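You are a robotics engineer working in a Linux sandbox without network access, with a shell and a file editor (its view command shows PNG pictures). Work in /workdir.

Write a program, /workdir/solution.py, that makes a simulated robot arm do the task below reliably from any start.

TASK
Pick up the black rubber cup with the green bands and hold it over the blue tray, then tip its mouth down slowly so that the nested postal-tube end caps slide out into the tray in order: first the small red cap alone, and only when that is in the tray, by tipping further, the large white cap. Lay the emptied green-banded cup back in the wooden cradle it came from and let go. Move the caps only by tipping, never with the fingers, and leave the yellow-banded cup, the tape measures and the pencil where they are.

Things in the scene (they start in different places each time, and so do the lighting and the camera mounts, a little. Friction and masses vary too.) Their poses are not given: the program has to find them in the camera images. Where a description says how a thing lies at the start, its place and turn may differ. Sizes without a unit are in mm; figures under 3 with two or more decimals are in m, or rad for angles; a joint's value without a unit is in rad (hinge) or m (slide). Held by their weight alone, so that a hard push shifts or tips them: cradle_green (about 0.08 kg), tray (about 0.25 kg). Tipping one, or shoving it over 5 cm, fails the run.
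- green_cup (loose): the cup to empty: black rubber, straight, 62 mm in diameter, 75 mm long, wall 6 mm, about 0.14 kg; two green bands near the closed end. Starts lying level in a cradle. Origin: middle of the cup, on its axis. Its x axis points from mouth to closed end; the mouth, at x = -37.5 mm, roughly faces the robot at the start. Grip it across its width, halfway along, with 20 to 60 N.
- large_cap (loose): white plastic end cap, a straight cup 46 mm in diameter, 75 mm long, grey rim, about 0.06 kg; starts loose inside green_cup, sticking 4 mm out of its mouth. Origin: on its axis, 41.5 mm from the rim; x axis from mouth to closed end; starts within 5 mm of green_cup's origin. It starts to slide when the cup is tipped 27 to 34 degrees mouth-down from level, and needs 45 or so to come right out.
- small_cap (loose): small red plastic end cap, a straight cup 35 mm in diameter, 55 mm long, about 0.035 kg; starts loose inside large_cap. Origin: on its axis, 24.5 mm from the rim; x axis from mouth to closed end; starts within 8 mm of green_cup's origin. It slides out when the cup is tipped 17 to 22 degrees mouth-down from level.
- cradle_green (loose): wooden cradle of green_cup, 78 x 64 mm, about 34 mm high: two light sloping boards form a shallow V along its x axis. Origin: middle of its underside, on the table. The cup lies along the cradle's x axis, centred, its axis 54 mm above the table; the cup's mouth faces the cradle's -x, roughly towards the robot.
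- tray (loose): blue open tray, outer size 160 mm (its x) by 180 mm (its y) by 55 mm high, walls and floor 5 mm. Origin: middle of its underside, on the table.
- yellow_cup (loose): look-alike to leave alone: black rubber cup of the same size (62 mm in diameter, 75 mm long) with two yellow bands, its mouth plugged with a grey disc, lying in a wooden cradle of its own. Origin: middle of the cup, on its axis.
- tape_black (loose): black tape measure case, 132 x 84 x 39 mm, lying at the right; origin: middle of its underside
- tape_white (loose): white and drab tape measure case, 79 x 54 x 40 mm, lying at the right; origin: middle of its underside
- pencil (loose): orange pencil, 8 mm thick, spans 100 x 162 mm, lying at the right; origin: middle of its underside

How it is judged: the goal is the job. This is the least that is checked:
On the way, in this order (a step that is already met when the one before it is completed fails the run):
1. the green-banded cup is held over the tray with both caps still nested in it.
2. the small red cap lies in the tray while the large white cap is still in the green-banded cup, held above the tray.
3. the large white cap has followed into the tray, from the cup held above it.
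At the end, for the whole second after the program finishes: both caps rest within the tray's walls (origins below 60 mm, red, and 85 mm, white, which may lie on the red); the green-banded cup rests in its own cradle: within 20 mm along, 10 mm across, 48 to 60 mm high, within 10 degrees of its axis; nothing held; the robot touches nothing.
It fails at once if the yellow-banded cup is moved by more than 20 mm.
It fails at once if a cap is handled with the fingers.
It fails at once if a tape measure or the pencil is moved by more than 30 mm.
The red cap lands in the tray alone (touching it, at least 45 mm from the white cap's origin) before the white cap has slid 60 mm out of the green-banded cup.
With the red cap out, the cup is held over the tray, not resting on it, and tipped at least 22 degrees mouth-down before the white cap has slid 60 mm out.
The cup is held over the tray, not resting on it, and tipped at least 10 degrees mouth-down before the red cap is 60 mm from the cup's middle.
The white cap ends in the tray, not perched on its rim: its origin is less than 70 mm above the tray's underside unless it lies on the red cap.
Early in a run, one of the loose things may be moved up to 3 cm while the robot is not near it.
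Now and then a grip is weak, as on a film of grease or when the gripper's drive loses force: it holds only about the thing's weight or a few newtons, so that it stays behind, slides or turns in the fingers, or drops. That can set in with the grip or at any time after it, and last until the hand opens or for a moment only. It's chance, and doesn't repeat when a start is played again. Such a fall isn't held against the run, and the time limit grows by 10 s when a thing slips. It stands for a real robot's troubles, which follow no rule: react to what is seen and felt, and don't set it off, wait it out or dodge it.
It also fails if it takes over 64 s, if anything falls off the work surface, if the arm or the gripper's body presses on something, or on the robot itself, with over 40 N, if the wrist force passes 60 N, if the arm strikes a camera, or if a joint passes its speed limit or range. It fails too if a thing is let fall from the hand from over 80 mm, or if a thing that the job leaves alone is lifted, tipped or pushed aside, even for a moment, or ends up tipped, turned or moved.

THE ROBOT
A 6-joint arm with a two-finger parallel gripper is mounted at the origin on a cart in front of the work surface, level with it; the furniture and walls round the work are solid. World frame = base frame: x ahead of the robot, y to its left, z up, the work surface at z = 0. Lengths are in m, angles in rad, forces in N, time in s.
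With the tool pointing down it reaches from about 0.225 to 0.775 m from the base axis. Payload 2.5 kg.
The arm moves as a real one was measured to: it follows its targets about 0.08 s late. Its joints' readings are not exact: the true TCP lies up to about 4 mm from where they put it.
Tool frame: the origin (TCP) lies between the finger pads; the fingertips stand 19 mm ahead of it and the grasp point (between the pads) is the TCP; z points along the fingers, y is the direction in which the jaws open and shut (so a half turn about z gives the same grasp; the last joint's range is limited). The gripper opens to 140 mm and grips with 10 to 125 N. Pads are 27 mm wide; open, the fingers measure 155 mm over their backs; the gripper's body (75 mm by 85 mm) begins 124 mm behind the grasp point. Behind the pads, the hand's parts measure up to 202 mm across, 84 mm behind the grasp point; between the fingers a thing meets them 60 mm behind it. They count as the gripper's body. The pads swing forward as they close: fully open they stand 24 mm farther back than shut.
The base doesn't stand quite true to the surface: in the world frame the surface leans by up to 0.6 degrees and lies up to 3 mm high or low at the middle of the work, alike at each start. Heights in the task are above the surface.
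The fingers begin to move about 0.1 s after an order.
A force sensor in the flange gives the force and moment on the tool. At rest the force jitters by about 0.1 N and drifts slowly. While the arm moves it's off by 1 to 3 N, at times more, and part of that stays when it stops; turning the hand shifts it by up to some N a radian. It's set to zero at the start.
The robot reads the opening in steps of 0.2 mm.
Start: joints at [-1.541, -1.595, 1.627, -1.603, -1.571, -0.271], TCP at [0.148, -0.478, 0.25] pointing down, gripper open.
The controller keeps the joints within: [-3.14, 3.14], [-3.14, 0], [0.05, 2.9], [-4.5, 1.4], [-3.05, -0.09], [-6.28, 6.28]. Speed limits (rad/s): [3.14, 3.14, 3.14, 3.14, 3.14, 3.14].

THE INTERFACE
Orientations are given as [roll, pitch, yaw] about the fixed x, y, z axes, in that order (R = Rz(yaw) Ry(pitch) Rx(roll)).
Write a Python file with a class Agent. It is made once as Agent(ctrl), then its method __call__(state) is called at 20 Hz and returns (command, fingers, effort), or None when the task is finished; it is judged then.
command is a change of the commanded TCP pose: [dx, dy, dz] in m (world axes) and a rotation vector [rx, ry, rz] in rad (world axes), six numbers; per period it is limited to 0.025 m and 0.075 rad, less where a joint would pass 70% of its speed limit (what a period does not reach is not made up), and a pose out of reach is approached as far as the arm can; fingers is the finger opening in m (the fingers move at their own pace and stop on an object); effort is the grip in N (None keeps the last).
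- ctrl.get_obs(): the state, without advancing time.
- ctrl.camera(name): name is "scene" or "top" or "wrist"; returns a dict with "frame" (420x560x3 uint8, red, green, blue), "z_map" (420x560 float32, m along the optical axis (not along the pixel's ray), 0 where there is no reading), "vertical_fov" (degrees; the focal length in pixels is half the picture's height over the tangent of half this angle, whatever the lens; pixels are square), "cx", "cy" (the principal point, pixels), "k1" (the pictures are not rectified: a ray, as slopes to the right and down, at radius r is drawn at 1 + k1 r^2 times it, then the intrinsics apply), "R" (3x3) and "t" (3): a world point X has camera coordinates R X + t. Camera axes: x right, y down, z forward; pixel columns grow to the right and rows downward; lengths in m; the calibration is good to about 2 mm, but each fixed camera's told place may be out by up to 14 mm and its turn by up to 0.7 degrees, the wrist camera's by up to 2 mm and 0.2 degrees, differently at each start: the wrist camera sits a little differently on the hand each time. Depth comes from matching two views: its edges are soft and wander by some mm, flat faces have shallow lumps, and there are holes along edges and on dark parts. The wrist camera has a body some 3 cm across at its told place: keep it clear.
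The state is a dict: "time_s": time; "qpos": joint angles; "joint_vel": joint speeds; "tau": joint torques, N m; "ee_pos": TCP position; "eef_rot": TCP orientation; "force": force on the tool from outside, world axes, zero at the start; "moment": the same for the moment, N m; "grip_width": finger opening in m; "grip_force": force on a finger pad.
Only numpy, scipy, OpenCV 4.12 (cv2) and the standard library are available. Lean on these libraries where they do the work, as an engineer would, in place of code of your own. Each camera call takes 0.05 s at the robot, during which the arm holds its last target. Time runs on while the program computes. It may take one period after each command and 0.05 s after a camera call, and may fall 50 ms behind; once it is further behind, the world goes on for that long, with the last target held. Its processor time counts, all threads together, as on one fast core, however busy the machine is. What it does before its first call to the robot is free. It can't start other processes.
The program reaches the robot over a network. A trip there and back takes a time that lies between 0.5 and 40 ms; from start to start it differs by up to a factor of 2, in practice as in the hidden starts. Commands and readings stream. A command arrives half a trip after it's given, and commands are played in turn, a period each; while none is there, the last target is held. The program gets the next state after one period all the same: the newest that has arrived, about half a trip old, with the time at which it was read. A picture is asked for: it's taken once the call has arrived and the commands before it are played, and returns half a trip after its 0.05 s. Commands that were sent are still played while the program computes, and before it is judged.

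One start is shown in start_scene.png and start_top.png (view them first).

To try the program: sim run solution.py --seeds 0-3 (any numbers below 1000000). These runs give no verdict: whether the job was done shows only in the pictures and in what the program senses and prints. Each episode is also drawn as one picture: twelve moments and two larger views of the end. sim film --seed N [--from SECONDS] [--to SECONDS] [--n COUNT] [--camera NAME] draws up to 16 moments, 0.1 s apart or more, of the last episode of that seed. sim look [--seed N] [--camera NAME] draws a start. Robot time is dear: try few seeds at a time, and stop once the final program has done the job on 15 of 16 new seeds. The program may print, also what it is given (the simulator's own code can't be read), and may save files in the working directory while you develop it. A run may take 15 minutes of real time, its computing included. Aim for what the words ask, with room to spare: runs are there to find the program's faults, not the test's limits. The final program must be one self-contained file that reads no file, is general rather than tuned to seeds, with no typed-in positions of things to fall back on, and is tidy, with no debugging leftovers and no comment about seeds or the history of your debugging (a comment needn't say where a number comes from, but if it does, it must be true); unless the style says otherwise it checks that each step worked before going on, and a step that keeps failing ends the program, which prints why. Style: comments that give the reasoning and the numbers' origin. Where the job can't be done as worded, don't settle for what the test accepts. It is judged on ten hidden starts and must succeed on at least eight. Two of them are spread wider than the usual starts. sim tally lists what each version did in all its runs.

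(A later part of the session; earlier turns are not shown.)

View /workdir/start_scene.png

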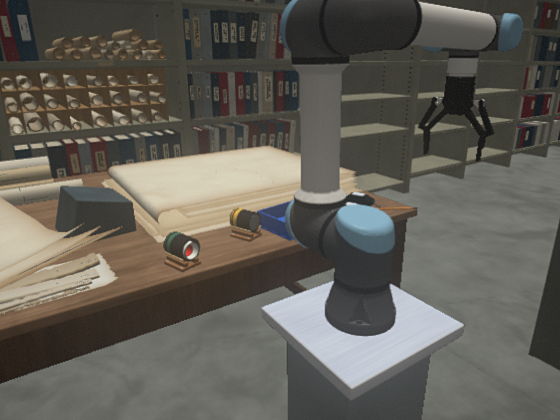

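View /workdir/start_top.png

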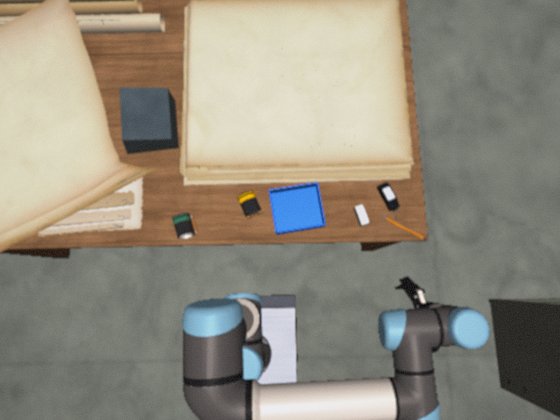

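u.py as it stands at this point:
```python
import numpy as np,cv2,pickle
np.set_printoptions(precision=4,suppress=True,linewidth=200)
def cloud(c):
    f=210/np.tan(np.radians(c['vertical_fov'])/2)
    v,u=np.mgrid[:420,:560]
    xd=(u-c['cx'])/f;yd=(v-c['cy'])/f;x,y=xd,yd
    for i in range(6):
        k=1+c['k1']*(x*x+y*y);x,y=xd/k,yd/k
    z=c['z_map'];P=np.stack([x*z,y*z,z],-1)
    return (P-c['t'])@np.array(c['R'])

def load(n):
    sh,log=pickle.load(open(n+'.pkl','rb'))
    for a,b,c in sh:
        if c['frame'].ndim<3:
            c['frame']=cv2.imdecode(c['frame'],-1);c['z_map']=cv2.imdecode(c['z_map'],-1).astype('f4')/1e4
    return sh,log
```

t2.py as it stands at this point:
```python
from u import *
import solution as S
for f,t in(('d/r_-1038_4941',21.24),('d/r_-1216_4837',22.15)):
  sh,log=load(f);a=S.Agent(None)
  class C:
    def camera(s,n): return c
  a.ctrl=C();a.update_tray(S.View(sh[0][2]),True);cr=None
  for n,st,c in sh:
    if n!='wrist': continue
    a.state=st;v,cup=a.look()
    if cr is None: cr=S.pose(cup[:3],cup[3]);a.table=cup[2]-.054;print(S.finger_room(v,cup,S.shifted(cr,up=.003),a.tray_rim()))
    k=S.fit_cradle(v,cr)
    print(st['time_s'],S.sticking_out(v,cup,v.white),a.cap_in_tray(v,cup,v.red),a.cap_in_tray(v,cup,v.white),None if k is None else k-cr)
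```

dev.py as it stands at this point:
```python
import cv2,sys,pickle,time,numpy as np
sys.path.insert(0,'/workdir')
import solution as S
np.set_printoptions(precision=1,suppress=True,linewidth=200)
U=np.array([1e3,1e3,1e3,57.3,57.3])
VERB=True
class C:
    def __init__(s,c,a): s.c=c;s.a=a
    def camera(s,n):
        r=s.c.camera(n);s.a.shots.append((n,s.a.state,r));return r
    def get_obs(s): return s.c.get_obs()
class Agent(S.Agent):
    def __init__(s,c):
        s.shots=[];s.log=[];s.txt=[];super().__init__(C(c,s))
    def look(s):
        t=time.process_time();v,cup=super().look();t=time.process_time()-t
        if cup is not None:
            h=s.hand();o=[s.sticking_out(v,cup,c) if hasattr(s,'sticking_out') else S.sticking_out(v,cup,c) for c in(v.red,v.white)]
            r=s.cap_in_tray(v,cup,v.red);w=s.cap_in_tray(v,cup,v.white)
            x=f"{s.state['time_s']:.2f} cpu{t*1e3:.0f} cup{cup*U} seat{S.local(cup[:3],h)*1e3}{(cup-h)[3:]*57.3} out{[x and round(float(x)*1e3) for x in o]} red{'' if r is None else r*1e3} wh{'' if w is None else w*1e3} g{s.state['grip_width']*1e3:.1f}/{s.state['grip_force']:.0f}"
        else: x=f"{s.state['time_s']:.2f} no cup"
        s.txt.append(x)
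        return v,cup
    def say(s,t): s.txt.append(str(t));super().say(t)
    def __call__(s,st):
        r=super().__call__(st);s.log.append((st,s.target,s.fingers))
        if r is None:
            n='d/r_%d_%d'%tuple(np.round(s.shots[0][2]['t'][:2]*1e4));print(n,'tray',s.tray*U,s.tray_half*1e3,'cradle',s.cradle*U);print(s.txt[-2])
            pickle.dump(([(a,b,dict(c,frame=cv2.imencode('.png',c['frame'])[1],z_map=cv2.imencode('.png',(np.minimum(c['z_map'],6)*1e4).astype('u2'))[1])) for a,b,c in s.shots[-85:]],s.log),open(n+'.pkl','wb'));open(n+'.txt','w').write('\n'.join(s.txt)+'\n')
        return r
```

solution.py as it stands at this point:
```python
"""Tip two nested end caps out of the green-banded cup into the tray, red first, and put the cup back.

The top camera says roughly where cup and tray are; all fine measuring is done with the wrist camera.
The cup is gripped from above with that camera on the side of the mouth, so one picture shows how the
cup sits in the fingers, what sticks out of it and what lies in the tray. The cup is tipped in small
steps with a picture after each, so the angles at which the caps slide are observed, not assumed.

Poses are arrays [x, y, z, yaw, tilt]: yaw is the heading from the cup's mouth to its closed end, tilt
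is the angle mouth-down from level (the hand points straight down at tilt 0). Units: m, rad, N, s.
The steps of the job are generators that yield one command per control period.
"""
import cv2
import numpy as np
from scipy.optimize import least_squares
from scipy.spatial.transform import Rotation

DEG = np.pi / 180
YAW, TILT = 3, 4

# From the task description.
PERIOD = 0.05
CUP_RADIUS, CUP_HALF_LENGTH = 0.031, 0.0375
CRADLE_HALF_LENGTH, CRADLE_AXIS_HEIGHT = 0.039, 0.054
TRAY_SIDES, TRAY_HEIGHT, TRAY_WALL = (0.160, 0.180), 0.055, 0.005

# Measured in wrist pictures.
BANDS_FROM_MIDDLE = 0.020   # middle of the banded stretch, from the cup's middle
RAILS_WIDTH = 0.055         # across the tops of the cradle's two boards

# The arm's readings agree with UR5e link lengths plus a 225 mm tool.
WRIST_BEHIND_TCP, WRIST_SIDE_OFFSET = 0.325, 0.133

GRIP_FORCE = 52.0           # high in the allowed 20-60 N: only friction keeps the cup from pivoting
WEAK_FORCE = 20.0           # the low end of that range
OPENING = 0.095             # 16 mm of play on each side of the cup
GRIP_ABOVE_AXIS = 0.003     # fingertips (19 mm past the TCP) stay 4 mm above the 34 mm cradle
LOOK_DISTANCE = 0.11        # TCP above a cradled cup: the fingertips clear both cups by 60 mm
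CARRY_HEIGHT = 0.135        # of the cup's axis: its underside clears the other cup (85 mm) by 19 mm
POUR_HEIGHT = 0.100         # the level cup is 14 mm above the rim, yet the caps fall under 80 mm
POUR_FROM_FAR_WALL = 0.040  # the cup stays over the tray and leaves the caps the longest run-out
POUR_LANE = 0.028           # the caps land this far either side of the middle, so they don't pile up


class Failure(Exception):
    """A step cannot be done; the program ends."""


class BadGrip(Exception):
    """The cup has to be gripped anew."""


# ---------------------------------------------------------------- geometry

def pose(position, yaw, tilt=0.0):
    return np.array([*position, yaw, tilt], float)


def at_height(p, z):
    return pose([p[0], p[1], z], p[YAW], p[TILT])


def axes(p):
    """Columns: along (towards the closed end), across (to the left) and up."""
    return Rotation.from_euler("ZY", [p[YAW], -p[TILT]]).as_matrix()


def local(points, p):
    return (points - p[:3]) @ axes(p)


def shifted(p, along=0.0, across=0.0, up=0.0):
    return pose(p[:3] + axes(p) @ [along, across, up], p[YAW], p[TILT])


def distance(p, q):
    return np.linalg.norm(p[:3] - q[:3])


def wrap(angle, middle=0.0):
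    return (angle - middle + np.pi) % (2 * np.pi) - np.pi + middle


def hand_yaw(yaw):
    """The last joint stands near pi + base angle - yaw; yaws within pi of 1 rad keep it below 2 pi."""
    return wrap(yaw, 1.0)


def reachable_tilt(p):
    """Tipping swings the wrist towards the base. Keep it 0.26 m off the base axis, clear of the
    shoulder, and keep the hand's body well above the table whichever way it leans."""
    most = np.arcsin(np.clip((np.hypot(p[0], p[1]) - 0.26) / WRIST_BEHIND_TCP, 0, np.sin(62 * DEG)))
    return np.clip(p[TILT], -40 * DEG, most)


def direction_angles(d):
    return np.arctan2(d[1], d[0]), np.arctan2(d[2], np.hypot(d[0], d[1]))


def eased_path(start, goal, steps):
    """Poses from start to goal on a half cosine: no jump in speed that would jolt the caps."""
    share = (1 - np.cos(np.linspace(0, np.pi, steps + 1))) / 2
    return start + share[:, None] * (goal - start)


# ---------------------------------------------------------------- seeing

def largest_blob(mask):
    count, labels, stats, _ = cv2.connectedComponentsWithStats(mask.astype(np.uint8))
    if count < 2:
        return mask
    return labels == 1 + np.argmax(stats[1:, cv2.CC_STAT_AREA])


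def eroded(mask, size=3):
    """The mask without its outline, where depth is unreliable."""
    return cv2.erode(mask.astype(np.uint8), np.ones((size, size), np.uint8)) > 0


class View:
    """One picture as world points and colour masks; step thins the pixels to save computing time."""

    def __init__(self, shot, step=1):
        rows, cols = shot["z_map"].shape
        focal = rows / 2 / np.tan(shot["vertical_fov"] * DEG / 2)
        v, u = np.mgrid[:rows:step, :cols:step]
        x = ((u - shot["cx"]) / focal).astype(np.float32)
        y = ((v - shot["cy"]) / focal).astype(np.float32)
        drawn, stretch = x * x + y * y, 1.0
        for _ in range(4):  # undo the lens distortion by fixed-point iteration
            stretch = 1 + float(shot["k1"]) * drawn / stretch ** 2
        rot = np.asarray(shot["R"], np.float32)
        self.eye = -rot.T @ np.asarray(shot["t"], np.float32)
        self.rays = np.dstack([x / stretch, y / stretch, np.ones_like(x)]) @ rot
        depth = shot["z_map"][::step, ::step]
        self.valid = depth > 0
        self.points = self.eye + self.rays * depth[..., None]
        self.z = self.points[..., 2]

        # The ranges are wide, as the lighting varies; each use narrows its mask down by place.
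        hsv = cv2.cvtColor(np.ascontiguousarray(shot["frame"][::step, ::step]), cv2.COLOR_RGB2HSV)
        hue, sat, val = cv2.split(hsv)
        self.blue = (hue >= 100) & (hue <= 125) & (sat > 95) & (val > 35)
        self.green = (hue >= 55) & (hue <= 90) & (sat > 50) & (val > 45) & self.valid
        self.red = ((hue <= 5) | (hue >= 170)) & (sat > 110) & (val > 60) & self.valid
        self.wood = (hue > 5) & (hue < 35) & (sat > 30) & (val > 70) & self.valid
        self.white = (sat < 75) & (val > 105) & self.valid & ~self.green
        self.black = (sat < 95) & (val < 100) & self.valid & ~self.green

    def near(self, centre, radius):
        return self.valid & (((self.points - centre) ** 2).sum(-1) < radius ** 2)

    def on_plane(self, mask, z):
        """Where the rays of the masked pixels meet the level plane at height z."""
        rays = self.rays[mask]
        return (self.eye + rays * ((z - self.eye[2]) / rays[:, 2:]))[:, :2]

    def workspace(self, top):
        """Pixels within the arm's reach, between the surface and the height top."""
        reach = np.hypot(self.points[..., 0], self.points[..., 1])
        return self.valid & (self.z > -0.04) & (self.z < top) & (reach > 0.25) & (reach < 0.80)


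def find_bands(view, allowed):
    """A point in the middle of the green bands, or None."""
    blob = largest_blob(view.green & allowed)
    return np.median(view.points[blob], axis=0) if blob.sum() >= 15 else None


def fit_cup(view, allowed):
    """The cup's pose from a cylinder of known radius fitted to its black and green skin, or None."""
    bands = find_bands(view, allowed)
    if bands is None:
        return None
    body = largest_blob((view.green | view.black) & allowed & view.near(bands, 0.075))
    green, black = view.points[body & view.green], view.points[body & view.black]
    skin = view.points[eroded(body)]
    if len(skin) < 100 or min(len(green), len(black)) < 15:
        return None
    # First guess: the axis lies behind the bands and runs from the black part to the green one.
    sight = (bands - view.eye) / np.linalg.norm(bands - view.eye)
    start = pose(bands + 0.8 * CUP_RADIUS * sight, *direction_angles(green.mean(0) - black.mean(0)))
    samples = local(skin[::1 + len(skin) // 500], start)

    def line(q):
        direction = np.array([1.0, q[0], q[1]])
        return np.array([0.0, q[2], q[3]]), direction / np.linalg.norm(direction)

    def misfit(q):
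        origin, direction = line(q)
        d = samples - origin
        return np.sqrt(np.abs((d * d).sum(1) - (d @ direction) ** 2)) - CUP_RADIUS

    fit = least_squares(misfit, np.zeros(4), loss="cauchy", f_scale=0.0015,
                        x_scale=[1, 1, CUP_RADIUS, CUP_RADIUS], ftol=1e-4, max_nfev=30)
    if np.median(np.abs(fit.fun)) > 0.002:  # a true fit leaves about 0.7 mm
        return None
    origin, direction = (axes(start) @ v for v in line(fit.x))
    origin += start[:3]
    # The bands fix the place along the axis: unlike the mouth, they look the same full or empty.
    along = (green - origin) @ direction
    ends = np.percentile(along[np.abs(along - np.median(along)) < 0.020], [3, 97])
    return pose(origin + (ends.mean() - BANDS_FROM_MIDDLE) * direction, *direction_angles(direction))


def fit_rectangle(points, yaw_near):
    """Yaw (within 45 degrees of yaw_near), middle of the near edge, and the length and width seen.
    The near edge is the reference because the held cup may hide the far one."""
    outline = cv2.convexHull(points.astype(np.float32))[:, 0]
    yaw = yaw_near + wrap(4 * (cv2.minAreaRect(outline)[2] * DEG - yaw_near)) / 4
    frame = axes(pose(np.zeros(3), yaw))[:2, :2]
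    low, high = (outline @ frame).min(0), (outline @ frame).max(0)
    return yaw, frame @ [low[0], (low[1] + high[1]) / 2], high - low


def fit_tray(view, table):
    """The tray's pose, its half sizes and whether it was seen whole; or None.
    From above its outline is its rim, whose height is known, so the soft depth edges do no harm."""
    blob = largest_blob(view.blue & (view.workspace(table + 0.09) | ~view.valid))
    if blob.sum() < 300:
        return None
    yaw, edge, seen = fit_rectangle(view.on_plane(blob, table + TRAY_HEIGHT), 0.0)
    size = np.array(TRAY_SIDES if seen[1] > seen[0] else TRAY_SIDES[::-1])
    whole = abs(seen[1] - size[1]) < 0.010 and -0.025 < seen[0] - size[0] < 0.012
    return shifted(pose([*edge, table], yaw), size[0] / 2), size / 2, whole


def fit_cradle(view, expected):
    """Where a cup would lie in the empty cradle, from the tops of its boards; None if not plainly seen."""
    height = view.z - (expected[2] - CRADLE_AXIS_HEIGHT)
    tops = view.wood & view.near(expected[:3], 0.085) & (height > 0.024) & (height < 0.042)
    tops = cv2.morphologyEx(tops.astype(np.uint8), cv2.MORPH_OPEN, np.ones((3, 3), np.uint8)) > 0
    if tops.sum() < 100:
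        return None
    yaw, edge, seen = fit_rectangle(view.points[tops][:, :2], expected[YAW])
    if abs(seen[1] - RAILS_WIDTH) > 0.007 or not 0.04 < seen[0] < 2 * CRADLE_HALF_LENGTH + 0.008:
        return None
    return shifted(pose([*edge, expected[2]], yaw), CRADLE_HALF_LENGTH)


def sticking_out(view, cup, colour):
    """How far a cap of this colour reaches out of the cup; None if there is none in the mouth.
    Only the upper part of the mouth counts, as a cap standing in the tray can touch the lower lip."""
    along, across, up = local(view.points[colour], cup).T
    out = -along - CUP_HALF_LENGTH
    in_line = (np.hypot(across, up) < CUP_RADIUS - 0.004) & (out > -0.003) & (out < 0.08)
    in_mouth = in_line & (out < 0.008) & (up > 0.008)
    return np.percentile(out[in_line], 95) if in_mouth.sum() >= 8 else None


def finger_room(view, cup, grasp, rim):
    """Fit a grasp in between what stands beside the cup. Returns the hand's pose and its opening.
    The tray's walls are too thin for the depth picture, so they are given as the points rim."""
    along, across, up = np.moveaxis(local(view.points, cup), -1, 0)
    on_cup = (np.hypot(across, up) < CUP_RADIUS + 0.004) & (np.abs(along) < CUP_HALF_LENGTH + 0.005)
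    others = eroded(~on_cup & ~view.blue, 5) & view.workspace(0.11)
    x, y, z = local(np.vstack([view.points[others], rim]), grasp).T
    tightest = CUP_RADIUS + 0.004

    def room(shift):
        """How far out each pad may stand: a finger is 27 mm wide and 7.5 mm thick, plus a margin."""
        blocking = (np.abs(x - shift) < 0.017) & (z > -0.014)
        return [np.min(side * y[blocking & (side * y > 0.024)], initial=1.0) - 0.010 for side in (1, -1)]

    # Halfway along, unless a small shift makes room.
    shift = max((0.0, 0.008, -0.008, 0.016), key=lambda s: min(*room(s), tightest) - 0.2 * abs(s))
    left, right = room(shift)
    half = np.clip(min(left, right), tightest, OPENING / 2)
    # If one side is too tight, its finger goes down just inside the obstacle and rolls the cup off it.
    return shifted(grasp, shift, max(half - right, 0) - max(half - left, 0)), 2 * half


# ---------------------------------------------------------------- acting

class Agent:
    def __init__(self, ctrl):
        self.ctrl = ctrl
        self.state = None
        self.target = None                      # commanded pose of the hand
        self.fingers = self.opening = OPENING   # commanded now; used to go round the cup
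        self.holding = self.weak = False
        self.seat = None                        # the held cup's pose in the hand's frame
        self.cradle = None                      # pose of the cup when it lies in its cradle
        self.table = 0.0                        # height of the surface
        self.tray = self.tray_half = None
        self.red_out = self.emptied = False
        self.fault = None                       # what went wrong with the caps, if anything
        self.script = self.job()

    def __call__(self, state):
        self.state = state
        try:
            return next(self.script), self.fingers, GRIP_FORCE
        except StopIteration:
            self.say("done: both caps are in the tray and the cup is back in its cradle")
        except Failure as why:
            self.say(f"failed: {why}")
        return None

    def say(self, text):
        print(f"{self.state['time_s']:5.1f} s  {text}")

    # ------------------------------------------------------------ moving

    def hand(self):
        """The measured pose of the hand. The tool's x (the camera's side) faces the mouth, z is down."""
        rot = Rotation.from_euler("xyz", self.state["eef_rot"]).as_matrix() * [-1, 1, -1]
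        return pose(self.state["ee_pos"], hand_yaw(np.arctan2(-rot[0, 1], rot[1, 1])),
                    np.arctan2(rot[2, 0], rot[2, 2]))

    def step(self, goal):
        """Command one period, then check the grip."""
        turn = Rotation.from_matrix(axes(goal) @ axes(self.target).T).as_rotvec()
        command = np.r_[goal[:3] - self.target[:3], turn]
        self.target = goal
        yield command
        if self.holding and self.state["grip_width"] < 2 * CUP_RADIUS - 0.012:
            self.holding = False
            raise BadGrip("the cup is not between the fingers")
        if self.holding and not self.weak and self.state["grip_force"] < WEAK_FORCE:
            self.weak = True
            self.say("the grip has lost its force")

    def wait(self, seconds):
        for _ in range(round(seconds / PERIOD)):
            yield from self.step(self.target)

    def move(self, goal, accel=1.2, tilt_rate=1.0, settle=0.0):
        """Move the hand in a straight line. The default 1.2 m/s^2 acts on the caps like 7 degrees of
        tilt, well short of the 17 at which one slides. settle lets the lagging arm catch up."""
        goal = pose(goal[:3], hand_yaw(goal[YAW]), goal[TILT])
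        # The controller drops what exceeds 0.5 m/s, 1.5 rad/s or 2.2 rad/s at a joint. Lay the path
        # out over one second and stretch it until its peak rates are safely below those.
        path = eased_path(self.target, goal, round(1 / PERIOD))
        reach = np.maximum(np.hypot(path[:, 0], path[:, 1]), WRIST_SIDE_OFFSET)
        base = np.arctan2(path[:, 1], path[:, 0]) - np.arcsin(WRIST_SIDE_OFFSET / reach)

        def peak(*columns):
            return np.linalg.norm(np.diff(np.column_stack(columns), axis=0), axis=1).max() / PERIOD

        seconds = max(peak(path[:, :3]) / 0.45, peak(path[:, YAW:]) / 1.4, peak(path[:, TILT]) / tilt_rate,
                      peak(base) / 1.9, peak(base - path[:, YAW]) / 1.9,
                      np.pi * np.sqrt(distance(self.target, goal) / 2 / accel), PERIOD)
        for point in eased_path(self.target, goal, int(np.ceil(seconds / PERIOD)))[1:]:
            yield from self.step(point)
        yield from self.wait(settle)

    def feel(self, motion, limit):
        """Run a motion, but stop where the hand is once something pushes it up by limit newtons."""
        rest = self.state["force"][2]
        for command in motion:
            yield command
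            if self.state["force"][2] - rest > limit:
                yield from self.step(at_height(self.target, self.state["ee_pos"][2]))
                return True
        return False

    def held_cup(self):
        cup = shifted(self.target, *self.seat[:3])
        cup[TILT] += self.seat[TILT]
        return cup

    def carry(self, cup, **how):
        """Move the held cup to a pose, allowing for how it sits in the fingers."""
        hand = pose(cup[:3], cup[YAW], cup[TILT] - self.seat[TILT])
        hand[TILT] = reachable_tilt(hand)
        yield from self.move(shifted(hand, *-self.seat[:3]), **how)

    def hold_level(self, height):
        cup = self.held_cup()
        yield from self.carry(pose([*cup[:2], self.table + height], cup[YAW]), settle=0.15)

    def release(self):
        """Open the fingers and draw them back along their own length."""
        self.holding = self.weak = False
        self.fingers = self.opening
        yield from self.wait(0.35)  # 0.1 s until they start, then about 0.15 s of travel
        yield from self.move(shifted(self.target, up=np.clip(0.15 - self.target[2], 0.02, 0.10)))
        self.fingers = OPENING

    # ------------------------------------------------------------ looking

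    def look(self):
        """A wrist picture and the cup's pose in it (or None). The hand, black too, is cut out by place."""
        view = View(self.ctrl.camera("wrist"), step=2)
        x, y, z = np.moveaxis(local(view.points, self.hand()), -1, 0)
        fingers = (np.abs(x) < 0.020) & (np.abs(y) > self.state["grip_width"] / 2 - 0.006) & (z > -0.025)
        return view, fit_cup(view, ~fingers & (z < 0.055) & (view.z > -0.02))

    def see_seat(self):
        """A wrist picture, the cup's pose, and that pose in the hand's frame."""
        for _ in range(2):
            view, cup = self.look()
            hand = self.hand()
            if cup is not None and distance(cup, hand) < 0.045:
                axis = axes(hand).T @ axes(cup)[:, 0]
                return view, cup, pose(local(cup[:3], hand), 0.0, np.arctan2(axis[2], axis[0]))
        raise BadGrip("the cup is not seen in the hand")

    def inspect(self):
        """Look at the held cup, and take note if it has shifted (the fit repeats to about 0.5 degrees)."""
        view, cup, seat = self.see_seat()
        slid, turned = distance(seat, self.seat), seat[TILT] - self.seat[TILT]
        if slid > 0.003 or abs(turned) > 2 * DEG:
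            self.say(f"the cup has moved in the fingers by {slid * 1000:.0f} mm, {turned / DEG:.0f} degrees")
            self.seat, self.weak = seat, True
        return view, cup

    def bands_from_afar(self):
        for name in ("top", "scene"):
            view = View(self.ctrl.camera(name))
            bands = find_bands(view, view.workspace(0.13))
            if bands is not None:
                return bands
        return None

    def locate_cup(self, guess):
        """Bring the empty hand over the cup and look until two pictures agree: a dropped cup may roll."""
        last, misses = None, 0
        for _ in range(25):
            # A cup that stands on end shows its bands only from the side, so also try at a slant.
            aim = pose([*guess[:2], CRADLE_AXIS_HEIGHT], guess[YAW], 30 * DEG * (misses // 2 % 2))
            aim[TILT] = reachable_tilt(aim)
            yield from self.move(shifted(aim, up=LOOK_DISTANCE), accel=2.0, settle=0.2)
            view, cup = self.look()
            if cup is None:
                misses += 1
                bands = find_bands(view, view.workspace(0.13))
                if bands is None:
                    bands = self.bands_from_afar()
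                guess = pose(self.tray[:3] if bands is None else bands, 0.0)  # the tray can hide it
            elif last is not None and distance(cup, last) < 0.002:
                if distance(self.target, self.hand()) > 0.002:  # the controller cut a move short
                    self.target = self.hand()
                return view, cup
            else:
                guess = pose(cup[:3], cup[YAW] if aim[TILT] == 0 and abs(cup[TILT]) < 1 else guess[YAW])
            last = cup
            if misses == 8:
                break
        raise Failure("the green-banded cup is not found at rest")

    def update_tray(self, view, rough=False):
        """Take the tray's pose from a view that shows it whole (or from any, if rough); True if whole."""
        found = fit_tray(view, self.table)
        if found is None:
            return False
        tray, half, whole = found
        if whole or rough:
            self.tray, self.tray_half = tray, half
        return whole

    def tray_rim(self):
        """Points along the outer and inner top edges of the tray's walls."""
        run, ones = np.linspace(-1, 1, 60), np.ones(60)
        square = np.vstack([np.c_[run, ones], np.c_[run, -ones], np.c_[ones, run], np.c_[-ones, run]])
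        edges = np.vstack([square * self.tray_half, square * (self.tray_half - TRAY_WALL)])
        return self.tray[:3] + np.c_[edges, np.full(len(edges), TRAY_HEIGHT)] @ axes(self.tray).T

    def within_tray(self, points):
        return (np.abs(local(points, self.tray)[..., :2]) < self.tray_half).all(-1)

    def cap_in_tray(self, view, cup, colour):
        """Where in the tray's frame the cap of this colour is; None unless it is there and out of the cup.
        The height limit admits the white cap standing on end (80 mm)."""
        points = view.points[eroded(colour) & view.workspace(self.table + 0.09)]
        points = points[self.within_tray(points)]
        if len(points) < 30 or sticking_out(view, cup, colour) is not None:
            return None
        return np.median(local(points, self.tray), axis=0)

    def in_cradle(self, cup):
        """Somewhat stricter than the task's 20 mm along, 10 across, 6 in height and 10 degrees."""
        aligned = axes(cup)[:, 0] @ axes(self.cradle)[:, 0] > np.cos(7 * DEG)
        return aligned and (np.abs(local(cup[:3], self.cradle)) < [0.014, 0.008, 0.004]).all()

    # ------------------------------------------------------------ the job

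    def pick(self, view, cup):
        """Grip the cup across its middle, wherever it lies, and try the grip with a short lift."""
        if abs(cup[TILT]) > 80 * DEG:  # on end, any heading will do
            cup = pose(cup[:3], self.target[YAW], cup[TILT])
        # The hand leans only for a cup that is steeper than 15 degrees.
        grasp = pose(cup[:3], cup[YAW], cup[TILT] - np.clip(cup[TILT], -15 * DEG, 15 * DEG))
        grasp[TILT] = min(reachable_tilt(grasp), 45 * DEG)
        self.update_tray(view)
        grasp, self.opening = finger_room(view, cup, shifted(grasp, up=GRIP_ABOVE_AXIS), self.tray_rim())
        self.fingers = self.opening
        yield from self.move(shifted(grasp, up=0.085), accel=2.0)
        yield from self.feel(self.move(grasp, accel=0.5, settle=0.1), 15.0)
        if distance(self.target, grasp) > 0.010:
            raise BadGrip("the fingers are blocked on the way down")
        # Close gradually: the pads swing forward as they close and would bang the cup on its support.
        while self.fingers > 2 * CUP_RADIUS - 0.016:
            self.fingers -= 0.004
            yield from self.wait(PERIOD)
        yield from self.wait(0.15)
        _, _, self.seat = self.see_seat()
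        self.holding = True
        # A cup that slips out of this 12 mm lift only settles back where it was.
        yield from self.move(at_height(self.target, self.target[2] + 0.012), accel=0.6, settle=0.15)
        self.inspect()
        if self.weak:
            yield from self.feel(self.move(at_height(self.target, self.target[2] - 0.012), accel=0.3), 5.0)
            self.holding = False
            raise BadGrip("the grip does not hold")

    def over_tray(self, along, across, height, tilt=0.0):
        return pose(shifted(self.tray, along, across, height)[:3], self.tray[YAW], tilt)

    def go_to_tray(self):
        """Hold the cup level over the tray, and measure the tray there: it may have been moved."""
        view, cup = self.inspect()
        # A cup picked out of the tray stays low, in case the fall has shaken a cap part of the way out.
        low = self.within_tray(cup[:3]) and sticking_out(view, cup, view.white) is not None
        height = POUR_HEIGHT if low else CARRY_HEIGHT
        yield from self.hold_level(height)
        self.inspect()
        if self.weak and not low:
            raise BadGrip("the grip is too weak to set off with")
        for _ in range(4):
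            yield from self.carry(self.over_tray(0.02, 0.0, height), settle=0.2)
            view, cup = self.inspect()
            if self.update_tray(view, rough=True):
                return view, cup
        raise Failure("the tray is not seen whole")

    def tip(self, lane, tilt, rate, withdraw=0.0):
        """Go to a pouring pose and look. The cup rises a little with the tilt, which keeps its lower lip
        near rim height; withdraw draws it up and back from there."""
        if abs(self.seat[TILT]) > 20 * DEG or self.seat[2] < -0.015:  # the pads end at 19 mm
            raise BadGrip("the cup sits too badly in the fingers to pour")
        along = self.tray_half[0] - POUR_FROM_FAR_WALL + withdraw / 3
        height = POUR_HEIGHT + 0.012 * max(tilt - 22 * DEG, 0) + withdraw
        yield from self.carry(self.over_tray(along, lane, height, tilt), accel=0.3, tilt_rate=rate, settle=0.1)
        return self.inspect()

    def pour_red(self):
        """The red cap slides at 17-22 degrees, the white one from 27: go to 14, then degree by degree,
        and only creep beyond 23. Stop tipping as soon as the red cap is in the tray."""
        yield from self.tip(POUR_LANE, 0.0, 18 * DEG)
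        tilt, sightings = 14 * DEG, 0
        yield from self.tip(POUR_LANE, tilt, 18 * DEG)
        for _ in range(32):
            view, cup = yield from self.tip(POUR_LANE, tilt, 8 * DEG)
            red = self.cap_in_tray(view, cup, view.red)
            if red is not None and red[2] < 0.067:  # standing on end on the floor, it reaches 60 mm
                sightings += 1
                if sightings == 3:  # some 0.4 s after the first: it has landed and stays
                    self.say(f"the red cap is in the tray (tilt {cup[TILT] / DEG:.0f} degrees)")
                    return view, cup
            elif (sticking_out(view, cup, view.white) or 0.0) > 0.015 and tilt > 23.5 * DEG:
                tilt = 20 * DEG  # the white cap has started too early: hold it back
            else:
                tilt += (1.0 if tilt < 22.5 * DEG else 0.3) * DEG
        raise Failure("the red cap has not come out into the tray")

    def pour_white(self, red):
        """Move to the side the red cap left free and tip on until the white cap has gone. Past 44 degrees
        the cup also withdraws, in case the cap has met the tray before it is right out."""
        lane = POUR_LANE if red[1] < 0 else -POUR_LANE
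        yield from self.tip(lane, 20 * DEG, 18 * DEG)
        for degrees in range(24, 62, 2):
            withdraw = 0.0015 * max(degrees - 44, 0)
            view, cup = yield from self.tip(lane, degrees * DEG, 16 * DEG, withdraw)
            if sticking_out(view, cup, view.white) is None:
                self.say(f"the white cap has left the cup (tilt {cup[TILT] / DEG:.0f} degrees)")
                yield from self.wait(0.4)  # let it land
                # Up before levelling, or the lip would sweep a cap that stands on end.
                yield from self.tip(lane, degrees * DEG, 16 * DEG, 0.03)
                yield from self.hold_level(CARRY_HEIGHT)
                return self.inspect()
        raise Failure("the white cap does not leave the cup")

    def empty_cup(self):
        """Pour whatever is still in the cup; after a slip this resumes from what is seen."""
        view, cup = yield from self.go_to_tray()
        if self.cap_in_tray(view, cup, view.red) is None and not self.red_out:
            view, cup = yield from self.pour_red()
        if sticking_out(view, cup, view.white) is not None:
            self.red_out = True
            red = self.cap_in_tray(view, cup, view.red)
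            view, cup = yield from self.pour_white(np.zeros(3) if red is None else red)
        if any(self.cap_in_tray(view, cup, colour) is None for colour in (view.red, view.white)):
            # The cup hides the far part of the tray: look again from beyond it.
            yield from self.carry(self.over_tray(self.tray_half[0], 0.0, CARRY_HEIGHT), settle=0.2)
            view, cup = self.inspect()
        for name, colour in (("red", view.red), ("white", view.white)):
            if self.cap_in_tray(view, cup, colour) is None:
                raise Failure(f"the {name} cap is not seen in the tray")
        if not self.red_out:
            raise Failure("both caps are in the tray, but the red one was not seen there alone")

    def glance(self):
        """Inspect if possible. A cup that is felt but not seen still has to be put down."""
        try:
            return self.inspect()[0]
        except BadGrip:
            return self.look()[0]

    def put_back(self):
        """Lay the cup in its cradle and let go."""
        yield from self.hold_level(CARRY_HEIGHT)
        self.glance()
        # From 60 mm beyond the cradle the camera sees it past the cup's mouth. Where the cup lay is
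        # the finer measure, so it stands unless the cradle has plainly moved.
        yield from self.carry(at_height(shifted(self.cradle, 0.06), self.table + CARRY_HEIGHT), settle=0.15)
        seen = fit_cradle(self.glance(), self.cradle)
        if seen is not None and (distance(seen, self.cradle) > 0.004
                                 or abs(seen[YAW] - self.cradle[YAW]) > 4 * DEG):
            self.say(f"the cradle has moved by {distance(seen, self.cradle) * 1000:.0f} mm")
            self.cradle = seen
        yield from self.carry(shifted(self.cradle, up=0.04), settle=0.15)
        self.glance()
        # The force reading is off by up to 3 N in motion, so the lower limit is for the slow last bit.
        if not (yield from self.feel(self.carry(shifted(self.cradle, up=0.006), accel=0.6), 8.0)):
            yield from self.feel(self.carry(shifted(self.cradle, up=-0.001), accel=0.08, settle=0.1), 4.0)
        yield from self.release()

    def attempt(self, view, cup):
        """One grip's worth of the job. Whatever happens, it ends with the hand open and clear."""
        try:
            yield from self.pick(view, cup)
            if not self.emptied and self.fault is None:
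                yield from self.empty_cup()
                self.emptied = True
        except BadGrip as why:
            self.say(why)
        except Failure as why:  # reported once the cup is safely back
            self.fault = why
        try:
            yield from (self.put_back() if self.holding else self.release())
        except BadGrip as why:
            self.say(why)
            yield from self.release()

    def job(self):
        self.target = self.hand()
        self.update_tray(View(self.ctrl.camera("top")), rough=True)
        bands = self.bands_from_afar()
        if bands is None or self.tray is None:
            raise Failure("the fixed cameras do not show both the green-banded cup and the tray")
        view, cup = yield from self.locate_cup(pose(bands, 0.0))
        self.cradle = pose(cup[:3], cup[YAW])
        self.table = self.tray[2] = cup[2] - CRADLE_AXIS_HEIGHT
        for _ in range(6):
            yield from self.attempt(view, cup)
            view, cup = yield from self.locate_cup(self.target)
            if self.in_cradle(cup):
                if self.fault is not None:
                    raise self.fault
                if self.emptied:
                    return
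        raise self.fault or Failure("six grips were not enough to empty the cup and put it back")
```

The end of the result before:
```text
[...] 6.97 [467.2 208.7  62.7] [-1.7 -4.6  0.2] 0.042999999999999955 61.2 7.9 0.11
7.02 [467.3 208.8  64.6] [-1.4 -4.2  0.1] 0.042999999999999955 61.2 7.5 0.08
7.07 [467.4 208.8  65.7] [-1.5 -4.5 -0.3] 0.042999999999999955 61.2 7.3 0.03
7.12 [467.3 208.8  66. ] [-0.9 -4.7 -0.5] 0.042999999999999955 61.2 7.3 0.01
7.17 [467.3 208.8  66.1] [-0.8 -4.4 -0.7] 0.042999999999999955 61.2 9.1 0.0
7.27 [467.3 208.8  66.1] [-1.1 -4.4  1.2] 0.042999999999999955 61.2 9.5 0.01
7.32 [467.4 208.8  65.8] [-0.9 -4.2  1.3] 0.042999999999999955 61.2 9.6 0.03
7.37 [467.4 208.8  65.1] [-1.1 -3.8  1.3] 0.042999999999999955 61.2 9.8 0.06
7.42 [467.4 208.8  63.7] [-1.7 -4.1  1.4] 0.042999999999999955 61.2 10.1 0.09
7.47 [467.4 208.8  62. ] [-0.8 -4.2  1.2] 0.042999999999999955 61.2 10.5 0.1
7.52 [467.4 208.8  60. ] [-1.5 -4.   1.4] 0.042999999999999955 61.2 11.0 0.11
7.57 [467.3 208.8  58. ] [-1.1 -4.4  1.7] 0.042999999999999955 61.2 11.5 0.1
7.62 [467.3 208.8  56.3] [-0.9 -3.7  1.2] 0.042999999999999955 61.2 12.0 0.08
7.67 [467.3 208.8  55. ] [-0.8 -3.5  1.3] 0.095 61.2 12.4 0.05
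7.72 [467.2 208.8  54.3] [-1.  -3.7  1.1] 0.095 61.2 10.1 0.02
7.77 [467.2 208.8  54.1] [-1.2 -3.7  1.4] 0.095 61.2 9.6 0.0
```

```bash
cd /workdir; cat > ed.py <<'E'
s=open('solution.py').read()
def rep(a,b):
    global s
    assert s.count(a)==1,(s.count(a),a)
    s=s.replace(a,b)
def blk(a,b,new):
    global s
    i=s.index(a);j=s.index(b,i);s=s[:i]+new+s[j:]
rep("WEAK_FORCE = 20.0           # the low end of that range","WEAK_FORCE = 38.0           # a sound grip reads within a few N of what was ordered")
blk("POUR_FROM_FAR_WALL =","\n\nclass Failure",'''POUR_SETBACK = 0.030        # from the tray's middle: 115 mm of run-out for the caps, and the tipped cup
                            # (49 mm to its corner) would still drop clear of the wall behind it
POUR_LANE = 0.026           # the caps land this far either side of the middle, so they don't pile up
''')
blk("def reachable_tilt","def direction_angles",'''def reachable_tilt(p):
    """As much of the hand's tilt as keeps its body and camera well above the table, and the wrist
    between 0.26 m from the base axis (clear of the shoulder) and 0.80 m (short of full stretch)."""
    tilts = np.linspace(0, np.clip(p[TILT], -45 * DEG, 70 * DEG), 71)
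    wrist = p[:2] - WRIST_BEHIND_TCP * np.outer(np.sin(tilts), [np.cos(p[YAW]), np.sin(p[YAW])])
    reach = np.linalg.norm(wrist, axis=1)
    good = np.logical_and.accumulate((reach > 0.26) & (reach < 0.80))
    return tilts[good][-1] if good[0] else 0.0


''')
blk("def fit_cup","def sticking_out",'''def fit_cylinder(points, start):
    """Fit a cylinder of the cup's radius, from a rough pose of its axis. Returns a pose on the axis
    and which points lie within 2 mm of the cylinder (the depth's own scatter is about 0.7 mm)."""
    samples = local(points, start)

    def line(q):
        direction = np.array([1.0, q[0], q[1]])
        return np.array([0.0, q[2], q[3]]), direction / np.linalg.norm(direction)

    def misfit(q):
        origin, direction = line(q)
        d = samples - origin
        return np.sqrt(np.abs((d * d).sum(1) - (d @ direction) ** 2)) - CUP_RADIUS

    fit = least_squares(misfit, np.zeros(4), loss="cauchy", f_scale=0.001,
                        x_scale=[1, 1, CUP_RADIUS, CUP_RADIUS], ftol=1e-4, max_nfev=30)
    origin, direction = (axes(start) @ v for v in line(fit.x))
    return pose(start[:3] + origin, *direction_angles(direction)), np.abs(fit.fun) < 0.002


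def fit_cup(view, allowed):
    """The cup's pose from its black and green skin, or None."""
    bands = find_bands(view, allowed)
    if bands is None:
        return None
    body = largest_blob((view.green | view.black) & allowed & view.near(bands, 0.075))
    green, black = view.points[body & view.green], view.points[body & view.black]
    skin = view.points[eroded(body)]
    if min(len(skin), len(green), len(black)) < 80:
        return None
    skin = skin[::1 + len(skin) // 500]
    # The axis lies behind the bands and usually runs from the black part to the green one. The other
    # guesses are for a steep cup, whose black end face spoils that rule.
    behind = bands + 0.8 * CUP_RADIUS * (bands - view.eye) / np.linalg.norm(bands - view.eye)
    fits = []
    for guess in (green.mean(0) - black.mean(0), *np.eye(3)[::-1]):
        fits.append(fit_cylinder(skin, pose(behind, *direction_angles(guess))))
        if fits[-1][1].mean() > 0.85:
            break
    axis, on_skin = max(fits, key=lambda fit: fit[1].mean())
    # The bands fix the place along the axis: unlike the mouth, they look the same full or empty.
    along = local(green, axis)[:, 0]
    low, high = np.percentile(along, [3, 97])
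    if on_skin.mean() < 0.35 or abs(high - low - BANDS_WIDTH) > 0.008:
        return None
    axis = shifted(axis, (low + high) / 2)
    # Most of the skin's length lies on the mouth's side of the bands.
    direction = -np.sign(local(skin[on_skin], axis)[:, 0].mean()) * axes(axis)[:, 0]
    return pose(axis[:3] - BANDS_FROM_MIDDLE * direction, *direction_angles(direction))


def fit_rectangle(points, heading):
    """The rectangle round 2-D points: a frame at the origin turned like it (within 45 degrees of
    heading), and its lowest and highest corner in that frame."""
    outline = cv2.convexHull(points.astype(np.float32))[:, 0]
    frame = pose(np.zeros(3), heading + wrap(4 * (cv2.minAreaRect(outline)[2] * DEG - heading)) / 4)
    turned = outline @ axes(frame)[:2, :2]
    return frame, turned.min(0), turned.max(0)


def fit_tray(view, table, heading):
    """The tray's pose, headed along its short side, and whether it was plainly seen; or None.
    From above its outline is its rim, whose height is known, so the soft depth edges do no harm.
    Only the near and side edges, looking along heading, are used: the hand may hide the far one."""
    blob = largest_blob(view.blue & (view.workspace(table + 0.09) | ~view.valid))
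    if blob.sum() < 300:
        return None
    frame, low, high = fit_rectangle(view.on_plane(blob, table + TRAY_HEIGHT), heading)
    # Where the camera is outside a wall, the outline is that wall's foot, which lies farther off.
    eye = local(view.eye, frame)[:2]
    extra = TRAY_HEIGHT / (view.eye[2] - table - TRAY_HEIGHT)
    low, high = low + extra * np.maximum(low - eye, 0), high - extra * np.maximum(eye - high, 0)
    lengthwise = high[1] - low[1] < TRAY_SIZE.mean()
    length, width = TRAY_SIZE[::-1] if lengthwise else TRAY_SIZE
    tray = shifted(frame, low[0] + length / 2, (low[1] + high[1]) / 2, table)
    tray[YAW] = wrap(2 * tray[YAW] + np.pi * lengthwise) / 2
    return tray, abs(high[1] - low[1] - width) < 0.008 and not (blob[0].any() or blob[:, [0, -1]].any())


def fit_cradle(view, expected):
    """Where a cup would lie in the empty cradle, from the near ends of its two boards (the held cup
    hides the far ends); None if they are not plainly seen."""
    height = view.z - (expected[2] - CRADLE_AXIS_HEIGHT)
    tops = view.wood & view.near(expected[:3], 0.085) & (height > 0.024) & (height < 0.042)
    tops = cv2.morphologyEx(tops.astype(np.uint8), cv2.MORPH_OPEN, np.ones((3, 3), np.uint8)) > 0
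    points = view.points[tops]
    points = points[local(points, expected)[:, 0] < CRADLE_HALF_LENGTH]  # not the papers behind it
    if len(points) < 100:
        return None
    frame, low, high = fit_rectangle(points[:, :2], expected[YAW])
    length, width = high - low
    if abs(width - RAILS_WIDTH) > 0.007 or not 0.035 < length < 2 * CRADLE_HALF_LENGTH + 0.008:
        return None
    return shifted(frame, low[0] + CRADLE_HALF_LENGTH, (low[1] + high[1]) / 2, expected[2])


''')
rep("TRAY_SIDES, TRAY_HEIGHT, TRAY_WALL = (0.160, 0.180)","TRAY_SIZE, TRAY_HEIGHT, TRAY_WALL = np.array([0.160, 0.180])")
rep("BANDS_FROM_MIDDLE = 0.020   # middle of the banded stretch, from the cup's middle","BANDS_WIDTH = 0.023         # both green bands and the gap between them\nBANDS_FROM_MIDDLE = 0.020   # middle of that stretch, from the cup's middle")
rep('''    The tray's walls are too thin for the depth picture, so they are given as the points rim."""''','''    The depth picture blurs the tray's thin walls, so for a cup inside them they are given as rim."""''')
rep("others = eroded(~on_cup & ~view.blue, 5)","others = eroded(~on_cup & ~(view.blue & (len(rim) > 0)), 5)")
rep("self.tray = self.tray_half = None\n        self.red_out = self.emptied = False","self.tray = None\n        self.pouring = None                     # the tray's middle, headed as the cup is for pouring\n        self.red_out = self.white_out = self.emptied = False")
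blk("    def hold_level","    def release",'''    def hold_level(self, height):
        cup = self.held_cup()
        if cup[TILT] > 45 * DEG:  # it may stand over a cap: lift it off that before turning it
            yield from self.carry(at_height(cup, self.table + height))
        yield from self.carry(pose([*cup[:2], self.table + height], cup[YAW]), settle=0.15)

''')
blk("    def update_tray","    def in_cradle",'''    def tray_rim(self):
        """Points along the outer and inner top edges of the tray's walls."""
        run, ones = np.linspace(-1, 1, 60), np.ones(60)
        square = np.vstack([np.c_[run, ones], np.c_[run, -ones], np.c_[ones, run], np.c_[-ones, run]])
        edges = np.vstack([square * TRAY_SIZE / 2, square * (TRAY_SIZE / 2 - TRAY_WALL)])
        return self.tray[:3] + np.c_[edges, np.full(len(edges), TRAY_HEIGHT)] @ axes(self.tray).T

    def within_tray(self, points):
        return (np.abs(local(points, self.tray)[..., :2]) < TRAY_SIZE / 2).all(-1)

    def cap_in_tray(self, view, cup, colour):
        """A point on the cap of this colour; None unless it is in the tray and out of the cup.
        The height limit admits the white cap standing on end (80 mm)."""
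        points = view.points[eroded(colour) & view.workspace(self.table + 0.09)]
        points = points[self.within_tray(points)]
        if len(points) < 30 or sticking_out(view, cup, colour) is not None:
            return None
        return np.median(points, axis=0)

    def loaded(self, view, cup):
        return not self.white_out and sticking_out(view, cup, view.white) is not None

''')
blk("        if abs(cup[TILT]) > 80","        self.fingers = self.opening\n        yield from self.move(shifted(grasp",'''        rim = np.empty((0, 3))
        if self.within_tray(cup[:3]):
            found = fit_tray(view, self.table, self.target[YAW])  # the fall may have shifted it
            if found and found[1]:
                self.tray = found[0]
            rim = self.tray_rim()
        if abs(cup[TILT]) > 80 * DEG:  # on end, any heading will do: take one that lets the hand lean
            cup = pose(cup[:3], self.pouring_yaw(), cup[TILT])
        # The hand leans only for a cup that is steeper than 15 degrees.
        grasp = pose(cup[:3], cup[YAW], cup[TILT] - np.clip(cup[TILT], -15 * DEG, 15 * DEG))
        grasp[TILT] = min(reachable_tilt(grasp), 45 * DEG)
        grasp, self.opening = finger_room(view, cup, shifted(grasp, up=GRIP_ABOVE_AXIS), rim)
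''')
blk("    def over_tray","    def pour_red",'''    def pouring_yaw(self):
        """Pour along the tray's long side, for room. Of the two ways round, take the one with the mouth
        towards the robot's middle: the wrist then swings out where the arm reaches easily."""
        bearing = np.arctan2(self.tray[1], self.tray[0])
        return self.tray[YAW] + np.copysign(np.pi / 2, bearing - self.tray[YAW] / 2)

    def go_to_tray(self):
        """Hold the cup level over the tray, and measure the tray there: it may have been moved."""
        view, cup = self.inspect()
        if self.pouring is not None and self.within_tray(cup[:3]) and self.loaded(view, cup):
            # Picked out of the tray: stay low, in case the fall has shaken a cap part of the way out.
            yield from self.hold_level(POUR_HEIGHT)
            return self.inspect()
        yield from self.hold_level(CARRY_HEIGHT)
        self.inspect()
        if self.weak and np.linalg.norm(cup[:2] - self.cradle[:2]) < 0.05:
            raise BadGrip("the grip is too weak to set off with")
        for _ in range(4):
            yield from self.carry(shifted(self.tray, 0.01, 0.0, CARRY_HEIGHT), settle=0.2)
            view, cup = self.inspect()
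            tray, plain = fit_tray(view, self.table, self.target[YAW]) or (self.tray, False)
            if plain:
                self.tray = tray
                self.pouring = pose(tray[:3], self.pouring_yaw())
                return view, cup
            self.tray = pose(tray[:3], self.tray[YAW])
        raise Failure("the tray is not plainly seen")

    def tip(self, lane, tilt, rate, withdraw=0.0):
        """Go to a pouring pose and look. The cup rises a little with the tilt, which keeps its lower lip
        near rim height; withdraw draws it up and back from there."""
        if abs(self.seat[TILT]) > 20 * DEG or self.seat[2] < -0.015:  # the pads end at 19 mm
            raise BadGrip("the cup sits too badly in the fingers to pour")
        height = POUR_HEIGHT + 0.012 * max(tilt - 22 * DEG, 0) + withdraw
        cup = shifted(self.pouring, POUR_SETBACK + withdraw / 4, lane, height)
        cup[TILT] = tilt
        yield from self.carry(cup, accel=0.3, tilt_rate=rate, settle=0.1)
        return self.inspect()

''')
rep("red[2] < 0.067:  # standing on end on the floor, it reaches 60 mm","red[2] < self.table + 0.067:  # on end on the floor, it reaches 60 mm")
blk("    def pour_white","    def glance",'''    def pour_white(self, red):
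        """Move to the side the red cap left free and tip on until the white cap has gone. It usually goes
        by 45 degrees, but can wedge in the mouth until about 55. Past 45 the cup also withdraws, so that
        the cap does not meet the tray's floor before it is right out."""
        lane = POUR_LANE if red is not None and local(red, self.pouring)[1] < 0 else -POUR_LANE
        yield from self.tip(lane, 20 * DEG, 18 * DEG)
        for degrees in range(24, 70, 3):
            view, cup = yield from self.tip(lane, degrees * DEG, 20 * DEG, 0.0012 * max(degrees - 45, 0))
            if not self.loaded(view, cup):
                yield from self.wait(0.3)  # let it land, then make sure
                if self.loaded(*self.inspect()):
                    continue
                self.white_out = True
                self.say(f"the white cap has left the cup (tilt {cup[TILT] / DEG:.0f} degrees)")
                # Up before levelling, or the lip would sweep a cap that stands on end.
                yield from self.tip(lane, degrees * DEG, 20 * DEG, 0.035)
                return
        raise Failure("the white cap does not leave the cup")

    def check_caps(self):
        """Level the cup over the tray and see that both caps are in it. The cup hides the far part of
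        the tray, so if one is missing, look again from farther out."""
        for along in (0.03, 0.08):
            yield from self.carry(shifted(self.tray, along, 0.0, CARRY_HEIGHT), settle=0.15)
            view, cup = self.inspect()
            missing = [name for name, colour in (("red", view.red), ("white", view.white))
                       if self.cap_in_tray(view, cup, colour) is None]
            if not missing:
                return
        raise Failure(f"no {' or '.join(missing)} cap is seen in the tray")

    def empty_cup(self):
        """Pour whatever is still in the cup; after a slip this resumes from what is seen."""
        view, cup = yield from self.go_to_tray()
        if self.loaded(view, cup) and not self.red_out:
            view, cup = yield from self.pour_red()
            self.red_out = self.loaded(view, cup)
        if not self.red_out:
            raise Failure("the white cap left the cup before the red one was seen alone in the tray")
        if self.loaded(view, cup):
            yield from self.pour_white(self.cap_in_tray(view, cup, view.red))
        elif not self.white_out:
            self.say("the white cap came out while the cup slipped")
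        yield from self.check_caps()

''')
rep('''        yield from self.hold_level(CARRY_HEIGHT)
        self.glance()
        # From''','''        yield from self.hold_level(CARRY_HEIGHT)
        # From''')
rep('''        self.update_tray(View(self.ctrl.camera("top")), rough=True)
        bands = self.bands_from_afar()
        if bands is None or self.tray is None:
            raise Failure("the fixed cameras do not show both the green-banded cup and the tray")
''','''        found = fit_tray(View(self.ctrl.camera("top")), self.table, 0.0)
        bands = self.bands_from_afar()
        if bands is None or found is None:
            raise Failure("the fixed cameras do not show both the green-banded cup and the tray")
        self.tray = found[0]
''')
rep("bearing - self.tray[YAW] / 2","bearing - self.tray[YAW]")
rep('''take the one with the mouth
        towards the robot's middle: the wrist then swings out where the arm reaches easily."""''','''take the one with the mouth
        nearer the base: the wrist swings out over the mouth, and so stays within easy reach."""''')
open('solution.py','w').write(s)
E
python3 ed.py; sed -i 's/s.tray_half\*1e3,//' dev.py
cat > t2.py <<'E'
from u import *
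import solution as S,glob,time
np.set_printoptions(precision=1)
U=np.array([1e3,1e3,1e3,57.3,57.3])
for f in sorted(glob.glob('d/r_*.pkl')+glob.glob('d/ok/*.pkl')):
  sh,log=load(f[:-4]);a=S.Agent(None)
  class C:
    def camera(s,n): return c
  a.ctrl=C();t=S.fit_tray(S.View(sh[0][2]),0,0);print(f,t[0]*U,t[1]);cr=None;miss=0;T=[];cp=[]
  for n,st,c in sh:
    if n!='wrist': continue
    a.state=st;t0=time.time();v,cup=a.look();cp.append(time.time()-t0)
    if cr is None: cr=cup;a.table=cup[2]-.054
    miss+=cup is None
    t=S.fit_tray(v,a.table,a.hand()[3])
    if t and t[1]: T.append(t[0]*U)
    if (f=='d/r_-1412_4767.pkl' and st['time_s']>28) or (f=='d/r_-869_5049.pkl' and 22<st['time_s']<29): print('  ',st['time_s'],None if cup is None else cup*U,t[0]*U,t[1])
  print(' miss',miss,len(T),np.median(T,0),np.ptp(T,axis=0),'cpu',np.percentile(cp,[50,100])*1e3)
for x,y,yaw in[(.45,0,.5),(.45,.1,-.5),(.45,.3,-.4),(.45,-.3,.4),(.45,-.35,.25),(.52,.3,.5)]:
  a.tray=S.pose([x,y,0],yaw);p=S.shifted(S.pose([x,y,0],a.pouring_yaw()),.03);p[4]=1.2;print(x,y,yaw,np.degrees([p[3],S.reachable_tilt(p)]))
E
python3 t2.py
```

```text
d/ok/r_-1034_4947.pkl [ 483.9 -193.4    0.    -8.2    0. ] True
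 miss 0 16 [ 451.8 -180.4   -2.9   -7.5    0. ] [1.3 0.9 0.  0.6 0. ] cpu [ 9.9 13.4]
d/ok/r_-1077_5014.pkl [506.7   4.9   0.    5.1   0. ] True
 miss 0 15 [503.7  16.9  -5.8   5.9   0. ] [1.7 0.5 0.  0.5 0. ] cpu [ 9.1 10.8]
d/ok/r_-1412_4767.pkl [511.4  16.9   0.   -7.6   0. ] True
 miss 0 17 [493.5   7.7  -2.8  -8.1   0. ] [0.9 0.3 0.  0.4 0. ] cpu [ 9.1 10. ]
d/ok/r_-1417_4877.pkl [493.4  85.    0.   -0.    0. ] True
 miss 0 15 [492.5  86.4   2.3   0.3   0. ] [2.9 1.5 0.  0.3 0. ] cpu [ 9.1 10.9]
d/ok/r_-1450_4700.pkl [481.4 181.6   0.    1.8   0. ] True
 miss 0 17 [503.9 178.   -1.6   2.2   0. ] [2.1 0.6 0.  0.3 0. ] cpu [ 9.2 11.7]
d/ok/r_-869_5049.pkl [523.1 280.8   0.  -10.    0. ] True
 miss 0 17 [515.3 288.9  -1.2 -16.1   0. ] [1.6 0.9 0.  0.4 0. ] cpu [ 9.3 10.7]
d/r_-1034_4947.pkl [ 483.9 -193.4    0.    -8.2    0. ] True
 miss 0 19 [ 451.8 -180.5   -2.9   -7.5    0. ] [1.2 2.6 0.  0.6 0. ] cpu [ 9.7 11.2]
d/r_-1077_5014.pkl [506.7   4.9   0.    5.1   0. ] True
 miss 0 17 [503.9  16.9  -5.8   6.    0. ] [1.9 1.  0.  0.3 0. ] cpu [8.4 9.4]
d/r_-1412_4767.pkl [511.4  16.9   0.   -7.6   0. ] True
   29.3167 None [491.4   6.8  -2.8  -8.7   0. ] True
   29.9667 None [492.1   6.7  -2.8  -8.6   0. ] True
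   31.075 None [490.2   7.1  -2.8  -8.8   0. ] True
   31.4833 None [489.9   6.9  -2.8  -9.    0. ] True
   32.6333 None [492.1   6.8  -2.8  -8.6   0. ] True
   32.9917 None [492.    6.6  -2.8  -8.6   0. ] True
   34.0917 None [490.3   7.1  -2.8  -8.7   0. ] True
   34.5 None [489.7   6.9  -2.8  -9.    0. ] True
 miss 8 23 [493.2   7.6  -2.8  -8.2   0. ] [4.5 1.3 0.  1.2 0. ] cpu [ 8.6 38.6]
d/r_-1417_4877.pkl [493.4  85.    0.   -0.    0. ] True
 miss 0 15 [492.5  86.4   2.3   0.3   0. ] [2.9 1.5 0.  0.3 0. ] cpu [ 9.3 10.4]
d/r_-869_5049.pkl [523.1 280.8   0.  -10.    0. ] True
   22.3833 [551.3 248.5  70.9 -12.7  29.4] [516.4 288.   -1.2 -15.6   0. ] True
   22.8417 [551.1 248.5  70.8 -12.9  29.4] [516.4 288.   -1.2 -15.5   0. ] True
   25.1583 [550.8 247.7  69.9 -13.1  29.9] [515.7 288.   -1.2 -15.5   0. ] True
   25.7167 [550.7 247.8  81.6 -12.7  30. ] [515.6 288.2  -1.2 -15.5   0. ] True
   25.7167 [550.6 247.6  81.5 -13.2  29.9] [515.5 288.2  -1.2 -15.5   0. ] True
   26.8333 [550.8 247.4 133.5 -12.8  -0.1] [517.6 288.   -1.2 -15.5   0. ] True
   27.4917 [535.7 282.4 133.7 -15.7   0.2] [517.  288.7  -1.2 -15.    0. ] True
   27.8583 [536.4 283.5 133.6 -14.9   0.1] [518.  288.3  -1.2 -14.9   0. ] True
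   28.2167 [537.4 283.1 133.6 -14.9   0. ] [517.5 288.4  -1.2 -14.8   0. ] True
   28.525 [536.9 283.1 133.6 -15.    0. ] [516.9 288.5  -1.2 -14.7   0. ] True
   28.7917 [536.9 283.1 133.6 -15.    0. ] [516.9 288.5  -1.2 -14.7   0. ] True
 miss 0 26 [515.5 288.7  -1.2 -15.9   0. ] [3.3 1.1 0.  1.6 0. ] cpu [ 9.4 11. ]
0.45 0 0.5 [-61.4  68.8]
0.45 0.1 -0.5 [61.4 68.8]
0.45 0.3 -0.4 [67.1 68.8]
0.45 -0.3 0.4 [-67.1  68.8]
0.45 -0.35 0.25 [-75.7  68.8]
0.52 0.3 0.5 [118.6  68.8]
```

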